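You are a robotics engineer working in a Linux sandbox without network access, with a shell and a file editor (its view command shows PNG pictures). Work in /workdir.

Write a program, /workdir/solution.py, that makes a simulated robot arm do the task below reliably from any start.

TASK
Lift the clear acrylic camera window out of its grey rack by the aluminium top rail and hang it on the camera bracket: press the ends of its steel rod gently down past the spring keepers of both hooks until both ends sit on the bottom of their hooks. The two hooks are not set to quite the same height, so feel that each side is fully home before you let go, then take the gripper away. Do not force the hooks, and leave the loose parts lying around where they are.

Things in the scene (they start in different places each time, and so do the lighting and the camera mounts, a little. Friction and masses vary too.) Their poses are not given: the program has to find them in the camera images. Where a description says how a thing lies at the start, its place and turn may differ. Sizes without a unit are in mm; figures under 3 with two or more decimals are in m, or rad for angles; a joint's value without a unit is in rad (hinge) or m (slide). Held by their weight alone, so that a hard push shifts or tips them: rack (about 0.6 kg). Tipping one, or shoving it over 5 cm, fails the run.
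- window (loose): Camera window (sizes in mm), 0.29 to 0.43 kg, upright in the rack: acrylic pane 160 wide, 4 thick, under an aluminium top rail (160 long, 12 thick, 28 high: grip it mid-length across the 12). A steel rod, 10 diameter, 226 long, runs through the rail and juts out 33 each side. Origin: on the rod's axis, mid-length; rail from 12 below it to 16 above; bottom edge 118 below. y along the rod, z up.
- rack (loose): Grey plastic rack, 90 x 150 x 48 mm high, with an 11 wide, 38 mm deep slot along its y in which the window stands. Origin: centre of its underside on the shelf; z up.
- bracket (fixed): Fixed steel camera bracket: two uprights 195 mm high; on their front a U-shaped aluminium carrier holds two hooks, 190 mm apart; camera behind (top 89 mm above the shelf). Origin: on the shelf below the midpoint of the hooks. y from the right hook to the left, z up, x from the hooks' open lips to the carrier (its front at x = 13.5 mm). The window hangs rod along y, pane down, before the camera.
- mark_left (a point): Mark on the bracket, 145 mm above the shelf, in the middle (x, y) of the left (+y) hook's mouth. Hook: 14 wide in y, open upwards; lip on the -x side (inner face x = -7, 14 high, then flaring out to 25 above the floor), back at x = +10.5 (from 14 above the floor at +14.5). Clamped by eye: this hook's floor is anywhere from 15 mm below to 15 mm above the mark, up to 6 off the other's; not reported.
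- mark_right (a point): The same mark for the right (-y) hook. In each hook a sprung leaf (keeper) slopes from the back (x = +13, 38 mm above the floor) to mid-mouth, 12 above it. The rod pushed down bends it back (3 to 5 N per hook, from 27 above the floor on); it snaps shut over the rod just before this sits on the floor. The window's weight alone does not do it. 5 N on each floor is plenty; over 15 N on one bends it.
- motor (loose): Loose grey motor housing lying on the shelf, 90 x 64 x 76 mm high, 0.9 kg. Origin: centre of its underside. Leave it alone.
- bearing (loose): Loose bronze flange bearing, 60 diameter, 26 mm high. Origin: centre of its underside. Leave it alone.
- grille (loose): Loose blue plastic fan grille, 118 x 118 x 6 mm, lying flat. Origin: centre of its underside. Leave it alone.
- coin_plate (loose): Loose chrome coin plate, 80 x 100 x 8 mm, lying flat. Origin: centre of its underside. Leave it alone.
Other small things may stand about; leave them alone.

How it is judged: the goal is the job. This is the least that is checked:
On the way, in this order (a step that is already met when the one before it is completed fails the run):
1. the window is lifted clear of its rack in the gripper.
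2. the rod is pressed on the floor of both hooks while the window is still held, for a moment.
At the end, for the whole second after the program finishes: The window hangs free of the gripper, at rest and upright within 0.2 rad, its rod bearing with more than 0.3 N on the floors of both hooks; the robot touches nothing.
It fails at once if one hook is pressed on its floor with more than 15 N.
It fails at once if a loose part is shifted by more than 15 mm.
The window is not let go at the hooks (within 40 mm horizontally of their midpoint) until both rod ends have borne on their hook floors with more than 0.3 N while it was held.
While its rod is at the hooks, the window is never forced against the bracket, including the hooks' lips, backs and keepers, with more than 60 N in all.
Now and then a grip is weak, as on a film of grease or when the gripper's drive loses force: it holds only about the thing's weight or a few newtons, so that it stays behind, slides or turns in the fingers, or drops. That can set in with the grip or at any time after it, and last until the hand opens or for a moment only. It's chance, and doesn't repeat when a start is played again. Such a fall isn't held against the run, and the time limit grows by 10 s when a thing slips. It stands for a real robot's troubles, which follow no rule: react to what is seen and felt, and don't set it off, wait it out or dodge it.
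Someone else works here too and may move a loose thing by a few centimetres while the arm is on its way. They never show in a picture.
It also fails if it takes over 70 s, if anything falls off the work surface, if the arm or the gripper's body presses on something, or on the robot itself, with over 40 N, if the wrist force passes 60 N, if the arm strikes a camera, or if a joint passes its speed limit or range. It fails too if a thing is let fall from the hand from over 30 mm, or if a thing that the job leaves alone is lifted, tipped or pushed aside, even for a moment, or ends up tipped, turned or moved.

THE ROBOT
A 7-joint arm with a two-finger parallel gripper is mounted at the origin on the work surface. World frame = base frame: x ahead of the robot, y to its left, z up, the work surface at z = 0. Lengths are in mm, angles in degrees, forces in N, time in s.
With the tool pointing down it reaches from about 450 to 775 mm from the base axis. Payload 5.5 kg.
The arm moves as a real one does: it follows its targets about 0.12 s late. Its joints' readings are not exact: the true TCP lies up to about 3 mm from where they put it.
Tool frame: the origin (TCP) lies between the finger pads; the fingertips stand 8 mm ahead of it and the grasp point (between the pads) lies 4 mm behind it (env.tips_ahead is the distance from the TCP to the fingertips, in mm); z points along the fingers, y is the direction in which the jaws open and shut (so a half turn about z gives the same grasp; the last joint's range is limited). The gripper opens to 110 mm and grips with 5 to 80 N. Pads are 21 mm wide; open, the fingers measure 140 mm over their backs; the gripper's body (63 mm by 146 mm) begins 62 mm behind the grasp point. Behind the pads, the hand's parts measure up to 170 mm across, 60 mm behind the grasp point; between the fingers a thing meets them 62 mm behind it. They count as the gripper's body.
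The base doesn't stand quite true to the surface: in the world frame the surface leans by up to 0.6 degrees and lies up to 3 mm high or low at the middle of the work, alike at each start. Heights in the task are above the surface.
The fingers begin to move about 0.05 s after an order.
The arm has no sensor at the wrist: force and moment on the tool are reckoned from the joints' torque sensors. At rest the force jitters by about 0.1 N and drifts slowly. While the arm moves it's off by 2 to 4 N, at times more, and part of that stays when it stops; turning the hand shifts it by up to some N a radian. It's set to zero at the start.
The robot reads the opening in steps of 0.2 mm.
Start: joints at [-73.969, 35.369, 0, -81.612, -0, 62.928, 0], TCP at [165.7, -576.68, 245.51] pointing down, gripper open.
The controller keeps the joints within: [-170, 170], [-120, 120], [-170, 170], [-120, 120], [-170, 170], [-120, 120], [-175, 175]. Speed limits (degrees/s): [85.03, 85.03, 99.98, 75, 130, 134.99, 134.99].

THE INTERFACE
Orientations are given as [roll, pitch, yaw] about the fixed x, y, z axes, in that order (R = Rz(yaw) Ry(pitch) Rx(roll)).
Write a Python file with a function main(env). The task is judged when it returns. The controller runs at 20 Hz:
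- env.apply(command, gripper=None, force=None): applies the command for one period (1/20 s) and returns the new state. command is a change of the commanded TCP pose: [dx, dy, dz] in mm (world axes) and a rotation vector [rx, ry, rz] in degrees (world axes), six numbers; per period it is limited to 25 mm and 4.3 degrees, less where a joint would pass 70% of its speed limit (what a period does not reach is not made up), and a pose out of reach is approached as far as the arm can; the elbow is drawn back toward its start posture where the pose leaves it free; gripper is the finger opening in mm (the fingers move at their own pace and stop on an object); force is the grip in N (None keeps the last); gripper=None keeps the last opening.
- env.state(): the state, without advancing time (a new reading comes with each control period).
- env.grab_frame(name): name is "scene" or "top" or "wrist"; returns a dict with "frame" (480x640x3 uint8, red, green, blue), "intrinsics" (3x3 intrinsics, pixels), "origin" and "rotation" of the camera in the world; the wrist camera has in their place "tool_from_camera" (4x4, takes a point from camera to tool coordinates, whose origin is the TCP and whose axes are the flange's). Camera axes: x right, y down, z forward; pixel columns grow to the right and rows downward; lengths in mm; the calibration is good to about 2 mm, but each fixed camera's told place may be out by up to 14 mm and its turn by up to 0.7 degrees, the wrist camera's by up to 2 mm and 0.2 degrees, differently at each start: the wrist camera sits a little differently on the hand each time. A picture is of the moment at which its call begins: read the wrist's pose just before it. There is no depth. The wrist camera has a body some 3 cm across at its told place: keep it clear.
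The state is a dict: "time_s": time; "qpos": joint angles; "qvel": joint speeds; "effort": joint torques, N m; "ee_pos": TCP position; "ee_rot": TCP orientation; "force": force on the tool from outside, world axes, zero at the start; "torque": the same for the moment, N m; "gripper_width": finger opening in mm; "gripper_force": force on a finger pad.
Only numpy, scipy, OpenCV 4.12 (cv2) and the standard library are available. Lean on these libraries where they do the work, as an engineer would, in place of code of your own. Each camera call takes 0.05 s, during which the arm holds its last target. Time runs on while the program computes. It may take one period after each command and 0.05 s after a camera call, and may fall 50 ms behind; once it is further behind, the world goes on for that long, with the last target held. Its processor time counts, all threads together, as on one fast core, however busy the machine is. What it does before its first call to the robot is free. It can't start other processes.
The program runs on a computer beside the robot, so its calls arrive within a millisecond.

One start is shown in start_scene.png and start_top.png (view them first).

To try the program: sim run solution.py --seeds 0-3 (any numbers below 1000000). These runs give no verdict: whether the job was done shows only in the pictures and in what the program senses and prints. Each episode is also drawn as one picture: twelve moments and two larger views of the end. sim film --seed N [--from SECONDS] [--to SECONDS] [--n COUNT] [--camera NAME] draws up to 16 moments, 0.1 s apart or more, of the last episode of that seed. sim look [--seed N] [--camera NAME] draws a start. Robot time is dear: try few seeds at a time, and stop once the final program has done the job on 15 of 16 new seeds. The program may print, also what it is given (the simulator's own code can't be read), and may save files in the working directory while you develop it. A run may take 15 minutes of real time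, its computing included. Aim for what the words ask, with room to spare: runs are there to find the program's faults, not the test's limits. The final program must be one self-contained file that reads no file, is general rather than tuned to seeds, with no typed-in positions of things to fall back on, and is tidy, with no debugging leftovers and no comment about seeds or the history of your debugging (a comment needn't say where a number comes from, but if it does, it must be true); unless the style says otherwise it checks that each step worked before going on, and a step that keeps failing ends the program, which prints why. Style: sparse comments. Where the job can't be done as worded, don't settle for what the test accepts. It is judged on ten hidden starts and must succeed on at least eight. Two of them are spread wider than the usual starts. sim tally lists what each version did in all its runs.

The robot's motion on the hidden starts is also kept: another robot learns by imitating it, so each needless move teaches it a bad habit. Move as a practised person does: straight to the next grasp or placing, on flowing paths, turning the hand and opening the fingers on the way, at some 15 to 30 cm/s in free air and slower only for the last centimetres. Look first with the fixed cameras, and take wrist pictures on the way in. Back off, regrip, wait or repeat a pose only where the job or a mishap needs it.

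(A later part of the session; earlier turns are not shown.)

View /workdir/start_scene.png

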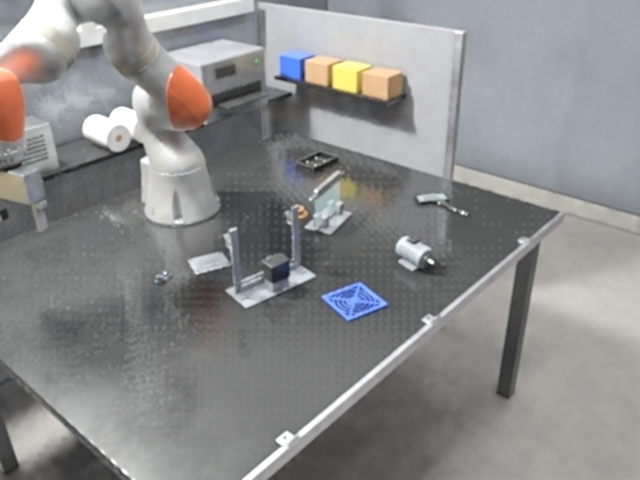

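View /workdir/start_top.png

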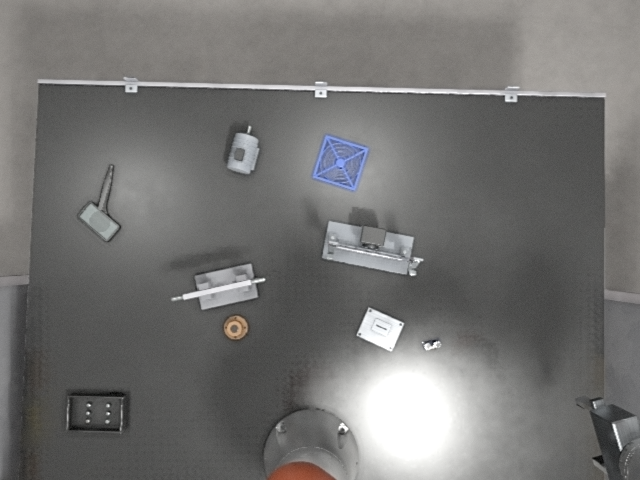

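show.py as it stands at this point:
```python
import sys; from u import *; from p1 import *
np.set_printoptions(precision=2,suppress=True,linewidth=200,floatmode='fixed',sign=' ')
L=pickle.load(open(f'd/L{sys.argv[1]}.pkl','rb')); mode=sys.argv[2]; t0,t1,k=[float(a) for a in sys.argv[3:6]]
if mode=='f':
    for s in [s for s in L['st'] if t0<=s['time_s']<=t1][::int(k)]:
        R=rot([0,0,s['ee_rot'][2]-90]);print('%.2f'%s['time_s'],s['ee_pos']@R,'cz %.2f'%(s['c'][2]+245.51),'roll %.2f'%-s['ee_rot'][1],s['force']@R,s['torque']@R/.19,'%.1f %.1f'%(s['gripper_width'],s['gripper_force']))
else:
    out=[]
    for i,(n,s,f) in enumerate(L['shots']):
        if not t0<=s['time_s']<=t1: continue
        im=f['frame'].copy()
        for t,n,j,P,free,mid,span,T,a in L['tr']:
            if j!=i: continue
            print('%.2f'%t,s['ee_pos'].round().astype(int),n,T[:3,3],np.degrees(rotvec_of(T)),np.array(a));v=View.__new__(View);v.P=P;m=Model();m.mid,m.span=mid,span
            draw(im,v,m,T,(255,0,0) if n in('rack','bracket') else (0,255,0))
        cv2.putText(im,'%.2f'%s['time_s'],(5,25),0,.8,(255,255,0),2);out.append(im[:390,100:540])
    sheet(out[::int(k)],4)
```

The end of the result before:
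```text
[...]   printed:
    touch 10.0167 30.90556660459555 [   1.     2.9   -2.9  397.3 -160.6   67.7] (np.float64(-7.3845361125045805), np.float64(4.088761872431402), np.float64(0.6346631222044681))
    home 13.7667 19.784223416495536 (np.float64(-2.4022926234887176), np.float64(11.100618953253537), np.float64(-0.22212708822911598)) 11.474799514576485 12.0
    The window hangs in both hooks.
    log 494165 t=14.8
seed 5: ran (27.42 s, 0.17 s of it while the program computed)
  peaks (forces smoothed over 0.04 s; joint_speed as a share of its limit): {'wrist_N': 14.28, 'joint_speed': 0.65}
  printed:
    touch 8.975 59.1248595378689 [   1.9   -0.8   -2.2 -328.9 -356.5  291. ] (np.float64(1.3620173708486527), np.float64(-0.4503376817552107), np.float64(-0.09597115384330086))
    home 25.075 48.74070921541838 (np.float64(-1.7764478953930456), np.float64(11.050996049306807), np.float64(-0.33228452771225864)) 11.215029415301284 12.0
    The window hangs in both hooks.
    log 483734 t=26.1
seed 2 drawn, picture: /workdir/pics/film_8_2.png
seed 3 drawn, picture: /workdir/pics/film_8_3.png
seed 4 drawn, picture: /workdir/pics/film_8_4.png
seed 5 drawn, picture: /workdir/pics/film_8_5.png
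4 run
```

```bash
cd /workdir; python3 show.py 480763 p 1 99 1; cp m.png m2.png; python3 show.py 480763 f 6.5 8.4 1; python3 show.py 508442 p 1 99 1; python3 show.py 508442 f 9.5 13 1
```

View /workdir/m2.png

View /workdir/m.png

```text
2.13 [ 483 -197  253] rack [ 540.73 -124.16  125.53] [-0.01 -0.00 -6.73] [ 0.73  0.89]
2.13 [ 483 -197  253] window [ 528.27 -120.18  125.53] [-0.00 -0.00 -5.61] [ 0.35  0.40  0.71]
2.48 [ 535 -133  254] rack [ 539.44 -122.63  124.90] [-0.00  0.00 -5.87] [ 1.00  0.85]
2.48 [ 535 -133  254] window [ 537.90 -120.49  124.91] [ 0.02 -0.00 -5.82] [ 0.72  0.93  0.86]
2.78 [ 555 -106  245] rack [ 538.92 -122.81  123.92] [-0.00  0.00 -5.91] [ 1.00  0.88]
2.78 [ 555 -106  245] window [ 537.24 -120.68  123.93] [ 0.01 -0.00 -5.87] [ 0.76  1.00  0.80]
3.13 [ 548 -110  196] rack [ 538.52 -123.22  123.85] [-0.00  0.00 -5.82] [ 0.98  0.85]
3.13 [ 548 -110  196] window [ 537.75 -121.24  123.85] [ 0.00  0.01 -5.94] [ 0.68  0.77  0.85]
3.43 [ 539 -119  161] rack [ 538.74 -123.43  124.23] [-0.00 -0.00 -5.88] [ 0.92  0.84]
3.43 [ 539 -119  161] window [ 537.64 -121.14  124.23] [ 0.00 -0.00 -6.17] [ 0.47  0.63  0.74]
4.58 [ 537 -121  126] held [ 0.18 -0.63  1.02] [ 0.00 -0.00 -0.01] [ 0.98  0.99  0.00  0.00 -0.03 -0.15 -1.09]
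5.18 [ 540 -109  228] held [ 0.18 -0.63  1.02] [ 0.00 -0.00 -0.01] [ 0.94  1.01  0.00  0.00  0.03  0.15  1.07]
5.78 [551 -49 345] held [  0.18  -0.63 -25.62] [-11.46   0.00  -0.01] [  0.70   0.89  -1.00  36.00  -0.12   8.21 -10.63]
6.13 [ 555   26  355] held [  0.18  -0.63 -27.19] [-11.46   0.00  -0.01] [  0.67   0.88  -2.00  33.00   0.13   7.29 -12.21]
6.48 [ 558  105  362] held [  0.18  -0.63 -27.19] [-11.46   0.00  -0.01] [ 0.82  1.00  0.00  0.00  0.00  0.00  0.00]
6.48 [ 558  105  362] bracket [ 597.96  174.03  136.83] [  0.55  -1.30 -19.95] [ 0.42  0.68  0.71]
6.78 [ 558  169  361] held [  0.18  -0.63 -25.92] [-11.46   0.00  -0.01] [  0.65   0.89  -1.00  32.00  -0.12   7.10 -10.93]
6.78 [ 558  169  361] bracket [ 593.04  170.98  149.65] [ -0.24  -0.76 -19.38] [ 0.39  0.70  0.82]
7.13 [ 565  202  330] held [  0.18  -0.63 -23.01] [-11.46   0.00  -0.01] [ 0.70  0.91 -1.00 36.00 -0.04  8.35 -8.03]
7.13 [ 565  202  330] bracket [ 594.24  171.73  144.01] [ -0.02  -0.78 -19.38] [ 0.38  0.69  0.83]
7.48 [ 578  183  274] held [  0.18  -0.63 -25.84] [-11.46   0.00  -0.01] [  0.65   0.89  -1.00  33.00  -0.12   7.37 -10.86]
7.48 [ 578  183  274] bracket [ 593.29  169.74  147.38] [ -0.09  -0.73 -19.34] [ 0.34  0.65  0.79]
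7.78 [ 587  174  248] held [  0.18  -0.63 -24.82] [-11.46   0.00  -0.01] [ 0.66  0.90  2.00 29.00 -0.94  6.35 -9.84]
7.78 [ 587  174  248] bracket [ 591.87  171.81  147.20] [ -0.56  -1.72 -19.94] [ 0.31  0.66  0.75]
6.58 [ 492.99  292.74  363.38] cz 363.14 roll 10.61 [ 0.23 -2.30 -3.36] [-1.71 -0.05 -0.76] 11.6 79.9
6.63 [ 488.12  305.11  363.38] cz 362.42 roll 10.89 [ 0.68 -4.34 -2.67] [-2.45 -0.90 -1.10] 11.6 79.9
6.68 [ 481.94  319.38  362.92] cz 361.76 roll 11.16 [ 0.61 -2.36 -4.78] [-1.43  0.44 -1.02] 11.6 79.9
6.73 [ 476.04  332.57  362.26] cz 359.74 roll 11.34 [ 0.28 -1.02 -3.90] [-1.21  0.67 -0.66] 11.6 79.9
6.78 [ 471.06  344.11  361.13] cz 355.41 roll 11.47 [ 0.19 -2.46 -2.59] [-1.38  0.57 -1.01] 11.6 79.9
6.88 [ 464.29  361.28  356.67] cz 349.48 roll 11.59 [-0.34 -0.19 -2.45] [-1.70  0.54 -0.27] 11.6 79.9
6.93 [ 462.60  367.09  353.76] cz 343.84 roll 11.63 [-0.91 -1.85 -1.97] [-1.79 -0.03 -0.77] 11.6 79.9
6.98 [ 461.43  372.56  349.26] cz 337.21 roll 11.66 [-0.66 -1.14 -1.71] [-1.29 -0.11 -0.91] 11.6 79.9
7.03 [ 461.08  376.79  343.74] cz 329.68 roll 11.67 [-1.91 -0.74 -1.99] [-1.07 -0.06 -1.02] 11.6 79.9
7.08 [ 461.62  379.55  337.28] cz 321.36 roll 11.67 [-1.67 -1.04 -3.23] [-0.78  0.49 -1.15] 11.6 79.9
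7.13 [ 463.07  380.72  329.82] cz 309.68 roll 11.67 [-1.68  1.33 -0.97] [-1.10  0.31 -0.19] 11.6 79.9
7.23 [ 467.46  379.24  314.21] cz 297.84 roll 11.62 [-1.90 -2.34 -3.12] [-1.50  0.06 -1.10] 11.6 79.9
7.28 [ 470.26  377.39  307.22] cz 288.73 roll 11.64 [-1.41 -0.99 -0.84] [-1.29 -0.34 -0.82] 11.6 79.9
7.33 [ 473.55  374.68  298.72] cz 280.25 roll 11.64 [-0.79 -0.29 -5.08] [-1.97  0.33 -0.36] 11.6 79.9
7.38 [ 476.75  371.82  289.95] cz 272.86 roll 11.62 [ 0.58 -0.95 -4.58] [-2.15 -0.04 -0.39] 11.6 79.9
7.43 [ 479.74  369.12  281.70] cz 266.58 roll 11.61 [ 0.54 -1.78 -4.13] [-2.28 -0.39 -0.67] 11.6 79.9
7.48 [ 482.40  366.72  274.26] cz 259.88 roll 11.60 [-1.59 -1.70 -5.07] [-2.07 -0.21 -0.82] 11.6 79.9
7.58 [ 486.39  363.06  262.93] cz 255.45 roll 11.59 [-1.81 -5.88  2.70] [-2.80  1.09 -0.24] 11.6 79.9
7.63 [ 488.26  362.09  259.94] cz 251.01 roll 11.61 [ -3.21 -16.13  28.81] [-2.60  3.76  0.91] 11.6 80.0
7.68 [ 490.56  361.31  256.53] cz 246.58 roll 11.64 [ 3.25  0.50  1.64] [ 3.41 -3.43 -2.10] 11.6 80.0
7.73 [ 492.75  360.87  251.95] cz 242.15 roll 11.66 [ 6.59 -2.05  4.87] [  2.06 -10.64  -5.39] 11.6 80.3
7.78 [ 495.22  360.36  247.70] cz 237.86 roll 11.68 [ 7.39 -7.73 14.51] [ -1.27 -13.41  -6.52] 11.6 80.4
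7.88 [ 498.15  358.60  239.97] cz 234.99 roll 11.62 [ 2.38 -2.06 -5.37] [-2.04 -3.98 -2.78] 11.6 80.0
7.93 [ 499.18  358.06  237.63] cz 233.44 roll 11.60 [ 1.38 -2.51 -2.20] [-0.88 -1.71 -1.50] 11.6 80.0
7.98 [ 499.99  357.61  235.52] cz 232.19 roll 11.57 [ 0.08 -2.47 -2.52] [-1.29  0.34 -0.51] 11.6 80.0
8.03 [ 500.56  357.23  233.80] cz 230.94 roll 11.55 [-1.41 -8.11  7.58] [-3.84  2.56  0.72] 11.6 80.0
8.08 [ 501.19  356.88  232.71] cz 229.69 roll 11.53 [ -3.79 -15.48  24.47] [-5.50  4.84  2.28] 11.6 80.0
8.13 [ 501.73  356.63  231.82] cz 228.44 roll 11.52 [ -4.62 -20.11  30.83] [-6.97  5.90  2.64] 11.6 80.0
8.18 [ 502.08  356.48  230.73] cz 227.19 roll 11.51 [ -3.71 -20.42  29.88] [-7.35  4.95  2.00] 11.6 79.9
8.23 [ 502.26  356.40  229.53] cz 226.59 roll 11.51 [ -4.26 -21.40  29.90] [-8.31  4.69  1.83] 11.6 79.9
8.28 [ 502.33  356.32  228.50] cz 225.99 roll 11.50 [ -3.89 -22.85  30.70] [-9.33  4.81  1.79] 11.6 79.9
8.33 [ 502.38  356.26  227.73] cz 225.99 roll 11.49 [ -3.59 -23.68  30.54] [-10.15   5.19   2.02] 11.6 79.9
8.38 [ 502.38  356.22  227.25] cz 225.96 roll 11.48 [ -3.77 -24.19  31.70] [-10.70   5.00   2.11] 11.6 79.9
3.42 [ 515  178  254] rack [ 531.10  234.59  125.31] [-0.01 -0.00 19.85] [ 0.83  0.88]
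3.42 [ 515  178  254] window [ 529.87  233.43  125.31] [  0.00   0.00  19.85] [ 0.50  0.55  0.97]
3.77 [ 529  230  254] rack [ 530.68  234.73  126.08] [-0.00 -0.00 19.80] [ 1.00  0.92]
3.77 [ 529  230  254] window [ 529.28  232.64  126.07] [-0.01 -0.01 19.83] [ 0.75  0.97  0.81]
4.07 [ 530  231  242] rack [ 530.56  234.82  125.48] [-0.00 -0.00 19.74] [ 1.00  0.88]
4.07 [ 530  231  242] window [ 529.03  232.81  125.47] [-0.00 -0.00 19.86] [ 0.70  0.93  0.79]
4.42 [ 529  233  186] rack [ 530.38  234.58  125.13] [-0.00 -0.00 19.77] [ 0.92  0.84]
4.42 [ 529  233  186] window [ 528.85  232.74  125.12] [ 0.00 -0.00 20.29] [ 0.50  0.70  0.60]
5.72 [ 529  233  127] held [ 0.06 -1.27  0.51] [ 0.00  0.00 -0.01] [ 0.99  1.00  0.00  0.00 -0.00  0.00  0.00]
6.32 [ 526  213  221] held [ 0.06 -1.27  0.51] [ 0.00  0.00 -0.01] [ 0.99  1.00  0.00  0.00 -0.00  0.00  0.00]
6.67 [ 519  159  278] held [ 0.06 -1.27  0.51] [ 0.00  0.00 -0.01] [ 0.97  1.00  0.00  0.00 -0.00  0.00  0.00]
6.97 [ 512  112  324] held [ 0.06 -1.27  0.51] [ 0.00  0.00 -0.01] [ 0.94  1.01  0.00  0.00  0.03  0.15  1.07]
7.32 [ 494   40  337] held [ 0.06 -1.27  0.51] [ 0.00  0.00 -0.01] [ 0.75  0.99  0.00  0.00 -0.03 -0.15 -1.10]
7.67 [473 -36 338] held [ 0.06 -1.27  0.51] [ 0.00  0.00 -0.01] [ 0.83  0.99  0.00  0.00 -0.03 -0.15 -1.10]
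8.02 [ 451 -112  337] held [ 0.06 -1.27  0.51] [ 0.00  0.00 -0.01] [ 0.73  0.99  0.00  0.00 -0.03 -0.15 -1.10]
8.02 [ 451 -112  337] bracket [ 473.04 -156.56  150.05] [-0.39 -1.08 10.84] [ 0.38  0.62  0.84]
8.32 [ 433 -168  335] held [ 0.06 -1.27  0.51] [ 0.00  0.00 -0.01] [ 0.79  1.03  1.00  0.00 -0.15  0.45  3.16]
8.32 [ 433 -168  335] bracket [ 473.42 -158.03  148.38] [-0.23 -1.05 10.86] [ 0.40  0.75  0.75]
8.67 [ 435 -187  299] held [ 0.06 -1.27  0.51] [ 0.00  0.00 -0.01] [ 0.76  1.04  1.00  0.00 -0.11  0.59  4.17]
8.67 [ 435 -187  299] bracket [ 472.83 -158.47  149.48] [-0.31 -1.04 10.87] [ 0.53  0.80  0.85]
9.27 [ 466 -160  223] held [  0.06  -1.27 -29.51] [-2.97  0.00 -0.01] [  0.64   0.80  -4.00  15.00   0.43   0.83 -25.86]
9.62 [ 474 -157  220] held [  0.06  -1.27 -29.51] [-2.97  0.00 -0.01] [ 0.65  1.04  1.00  1.00 -0.11  0.83  4.24]
9.52 [ 434.67 -243.70  213.89] cz 219.91 roll 1.10 [ 0.01 -0.82 -6.81] [-0.64 -0.09  0.09] 11.6 79.9
9.57 [ 435.23 -243.68  216.23] cz 224.90 roll 1.52 [ 0.78 -1.09 -7.24] [-1.05 -0.36 -0.09] 11.6 79.9
9.62 [ 435.44 -243.82  219.98] cz 231.06 roll 1.87 [-0.13 -1.17 -6.68] [-1.06 -0.02  0.03] 11.6 79.9
9.72 [ 435.51 -244.36  228.35] cz 236.20 roll 2.31 [ 0.02 -1.50 -4.96] [-1.27 -0.03  0.02] 11.6 79.9
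9.77 [ 435.32 -244.46  231.66] cz 238.36 roll 2.46 [-0.12 -0.82 -5.16] [-1.12  0.08 -0.03] 11.6 79.9
9.82 [ 435.24 -244.59  234.86] cz 238.84 roll 2.58 [ 0.22 -0.67 -4.80] [-1.17  0.05 -0.02] 11.6 79.9
9.87 [ 435.20 -244.69  236.93] cz 237.59 roll 2.67 [-0.63 -0.56 -4.63] [-1.32  0.22  0.14] 11.6 79.9
9.92 [ 435.17 -244.76  237.56] cz 236.34 roll 2.75 [-0.50 -0.84 -4.60] [-1.24  0.15  0.06] 11.6 79.9
9.97 [ 435.12 -244.79  237.12] cz 235.09 roll 2.81 [-0.53 -1.03 -4.75] [-1.21  0.19  0.19] 11.6 79.9
10.02 [ 435.03 -244.78  236.18] cz 233.84 roll 2.86 [ 0.11 -0.12 -4.47] [-0.82 -0.02  0.04] 11.6 79.9
10.07 [ 434.97 -244.80  235.05] cz 232.59 roll 2.89 [-0.26  0.11 -5.54] [-1.01  0.17  0.15] 11.6 79.9
10.12 [ 434.95 -244.80  233.85] cz 231.34 roll 2.92 [-0.30 -0.38 -5.19] [-0.96  0.06  0.07] 11.6 79.9
10.17 [ 434.93 -244.79  232.61] cz 230.09 roll 2.94 [ 0.11 -0.82 -4.44] [-0.95  0.01 -0.01] 11.6 79.9
10.22 [ 434.93 -244.78  231.38] cz 228.84 roll 2.95 [-0.37 -1.25 -5.09] [-1.25  0.12  0.03] 11.6 79.9
10.27 [ 434.93 -244.78  230.13] cz 227.59 roll 2.96 [-0.51 -2.01 -5.28] [-1.62  0.05  0.11] 11.6 79.9
10.32 [ 434.91 -244.79  228.87] cz 226.34 roll 2.97 [-0.59 -1.04 -5.42] [-1.29  0.20  0.13] 11.6 79.9
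10.37 [ 434.91 -244.80  227.63] cz 225.09 roll 2.97 [-1.48 -1.08 -5.60] [-1.29  0.38  0.35] 11.6 79.9
10.42 [ 434.90 -244.80  226.37] cz 223.84 roll 2.97 [-1.52 -0.31 -5.69] [-1.11  0.47  0.34] 11.6 79.9
10.47 [ 434.90 -244.80  225.13] cz 222.59 roll 2.97 [-2.13 -0.33 -5.01] [-1.01  0.69  0.37] 11.6 79.9
10.52 [ 434.90 -244.80  223.87] cz 221.34 roll 2.98 [-1.34 -0.37 -4.47] [-0.84  0.38  0.27] 11.6 79.9
10.57 [ 434.90 -244.80  222.63] cz 220.09 roll 2.98 [-1.01  0.00 -5.09] [-0.94  0.32  0.22] 11.6 79.9
10.62 [ 434.90 -244.80  221.38] cz 218.84 roll 2.98 [-0.85 -0.30 -4.96] [-0.89  0.12  0.07] 11.6 79.9
10.67 [ 434.90 -244.80  220.13] cz 217.59 roll 2.98 [-0.30 -0.99 -5.27] [-1.26  0.08  0.07] 11.6 79.9
10.72 [ 434.90 -244.80  218.88] cz 216.34 roll 2.98 [-0.00 -1.15 -5.76] [-1.36  0.04 -0.05] 11.6 79.9
10.77 [ 434.90 -244.81  217.63] cz 215.09 roll 2.98 [-0.15 -1.24 -5.23] [-1.32  0.07 -0.02] 11.6 79.9
10.82 [ 434.91 -244.80  216.38] cz 213.84 roll 2.98 [-0.23 -0.98 -4.79] [-1.12  0.07  0.10] 11.6 79.9
10.87 [ 434.90 -244.80  215.13] cz 212.59 roll 2.98 [-0.04 -1.10 -4.28] [-0.94 -0.09 -0.00] 11.6 79.9
10.92 [ 434.90 -244.80  213.88] cz 211.34 roll 2.98 [-0.76 -0.61 -4.11] [-0.81  0.15  0.17] 11.6 79.9
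10.97 [ 434.91 -244.80  212.63] cz 210.09 roll 2.98 [-0.30 -0.13 -4.77] [-0.88  0.10  0.10] 11.6 79.9
11.02 [ 434.90 -244.81  211.38] cz 208.84 roll 2.98 [ 0.27 -0.78 -4.87] [-1.18 -0.16 -0.05] 11.6 79.9
11.07 [ 434.90 -244.80  210.13] cz 207.59 roll 2.98 [-0.11 -0.89 -5.03] [-1.20  0.03 -0.06] 11.6 79.9
11.12 [ 434.90 -244.80  208.88] cz 206.34 roll 2.98 [ 0.38 -0.87 -4.84] [-1.10 -0.14 -0.01] 11.6 79.9
11.17 [ 434.90 -244.80  207.63] cz 205.09 roll 2.98 [-0.14 -0.84 -4.81] [-1.08  0.07  0.02] 11.6 79.9
11.22 [ 434.90 -244.81  206.38] cz 203.84 roll 2.98 [-0.28 -1.50 -4.77] [-1.25 -0.01  0.04] 11.6 79.9
11.27 [ 434.90 -244.80  205.13] cz 202.59 roll 2.98 [-0.77 -0.89 -5.72] [-1.28  0.20  0.11] 11.6 79.9
11.32 [ 434.89 -244.80  203.88] cz 201.34 roll 2.98 [-0.75 -1.19 -6.10] [-1.44  0.19  0.05] 11.6 79.9
11.37 [ 434.90 -244.80  202.63] cz 200.09 roll 2.98 [-0.53 -0.47 -4.96] [-1.09  0.07  0.11] 11.6 79.9
11.42 [ 434.90 -244.80  201.38] cz 198.84 roll 2.98 [-0.83 -0.83 -5.47] [-1.14  0.31  0.19] 11.6 79.9
11.47 [ 434.90 -244.80  200.13] cz 197.59 roll 2.98 [-0.73 -0.28 -6.20] [-1.31  0.22  0.17] 11.6 79.9
11.52 [ 434.90 -244.80  198.88] cz 196.34 roll 2.98 [-0.67 -0.43 -6.25] [-1.31  0.28  0.18] 11.6 79.9
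11.57 [ 434.90 -244.80  197.63] cz 195.09 roll 2.98 [-1.16 -0.09 -5.68] [-1.09  0.35  0.24] 11.6 79.9
11.62 [ 434.90 -244.80  196.38] cz 193.84 roll 2.98 [-0.70 -0.54 -5.10] [-1.08  0.16  0.08] 11.6 79.9
11.67 [ 434.90 -244.80  195.14] cz 192.59 roll 2.98 [-0.70 -0.48 -5.46] [-1.12  0.18  0.16] 11.6 79.9
11.72 [ 434.90 -244.80  193.88] cz 191.34 roll 2.98 [-1.21 -0.41 -5.54] [-1.15  0.41  0.18] 11.6 79.9
11.77 [ 434.90 -244.80  192.63] cz 190.09 roll 2.98 [-1.12 -1.16 -5.09] [-1.24  0.37  0.17] 11.6 79.9
11.82 [ 434.90 -244.80  191.38] cz 188.84 roll 2.98 [-1.11 -1.02 -5.57] [-1.28  0.37  0.25] 11.6 79.9
11.87 [ 434.90 -244.80  190.13] cz 187.59 roll 2.98 [-0.28 -0.88 -5.72] [-1.16  0.13 -0.00] 11.6 79.9
11.92 [ 434.89 -244.81  188.88] cz 186.34 roll 2.98 [ 0.05 -0.27 -5.85] [-1.16  0.02  0.05] 11.6 79.9
11.97 [ 434.90 -244.80  187.63] cz 185.09 roll 2.98 [ 0.42 -0.71 -5.04] [-1.13 -0.21 -0.11] 11.6 79.9
12.02 [ 434.90 -244.80  186.39] cz 183.84 roll 2.98 [-0.56 -0.28 -5.16] [-1.05  0.10  0.13] 11.6 79.9
12.07 [ 434.90 -244.80  185.13] cz 182.59 roll 2.98 [-0.63 -1.13 -5.37] [-1.29  0.15  0.10] 11.6 79.9
12.12 [ 434.90 -244.80  183.88] cz 181.34 roll 2.98 [ 0.15 -0.67 -5.25] [-1.20 -0.08 -0.04] 11.6 79.9
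12.17 [ 434.89 -244.80  182.63] cz 180.09 roll 2.98 [ 0.38 -0.69 -5.81] [-1.19 -0.09 -0.03] 11.6 79.9
12.22 [ 434.90 -244.80  181.39] cz 178.84 roll 2.98 [-0.57 -0.43 -5.43] [-1.11  0.11  0.08] 11.6 79.9
12.27 [ 434.90 -244.80  180.13] cz 177.59 roll 2.98 [ 0.28 -1.09 -4.79] [-1.21 -0.19 -0.16] 11.6 79.9
12.32 [ 434.89 -244.80  178.88] cz 176.34 roll 2.98 [-0.12 -1.11 -5.47] [-1.34  0.08 -0.01] 11.6 79.9
12.37 [ 434.90 -244.80  177.64] cz 175.09 roll 2.98 [-0.71 -1.36 -4.80] [-1.23  0.21  0.13] 11.6 79.9
12.42 [ 434.89 -244.81  176.39] cz 173.84 roll 2.98 [-0.36 -1.57 -4.32] [-1.23  0.12  0.00] 11.6 79.9
12.47 [ 434.89 -244.80  175.13] cz 172.59 roll 2.98 [-0.77 -1.20 -5.19] [-1.24  0.21  0.09] 11.6 79.9
12.52 [ 434.90 -244.80  173.89] cz 171.34 roll 2.98 [-0.80 -0.21 -5.41] [-0.98  0.27  0.24] 11.6 79.9
12.57 [ 434.90 -244.80  172.64] cz 170.09 roll 2.98 [-0.13  0.30 -4.91] [-1.14  0.34 -0.31] 11.6 79.9
```

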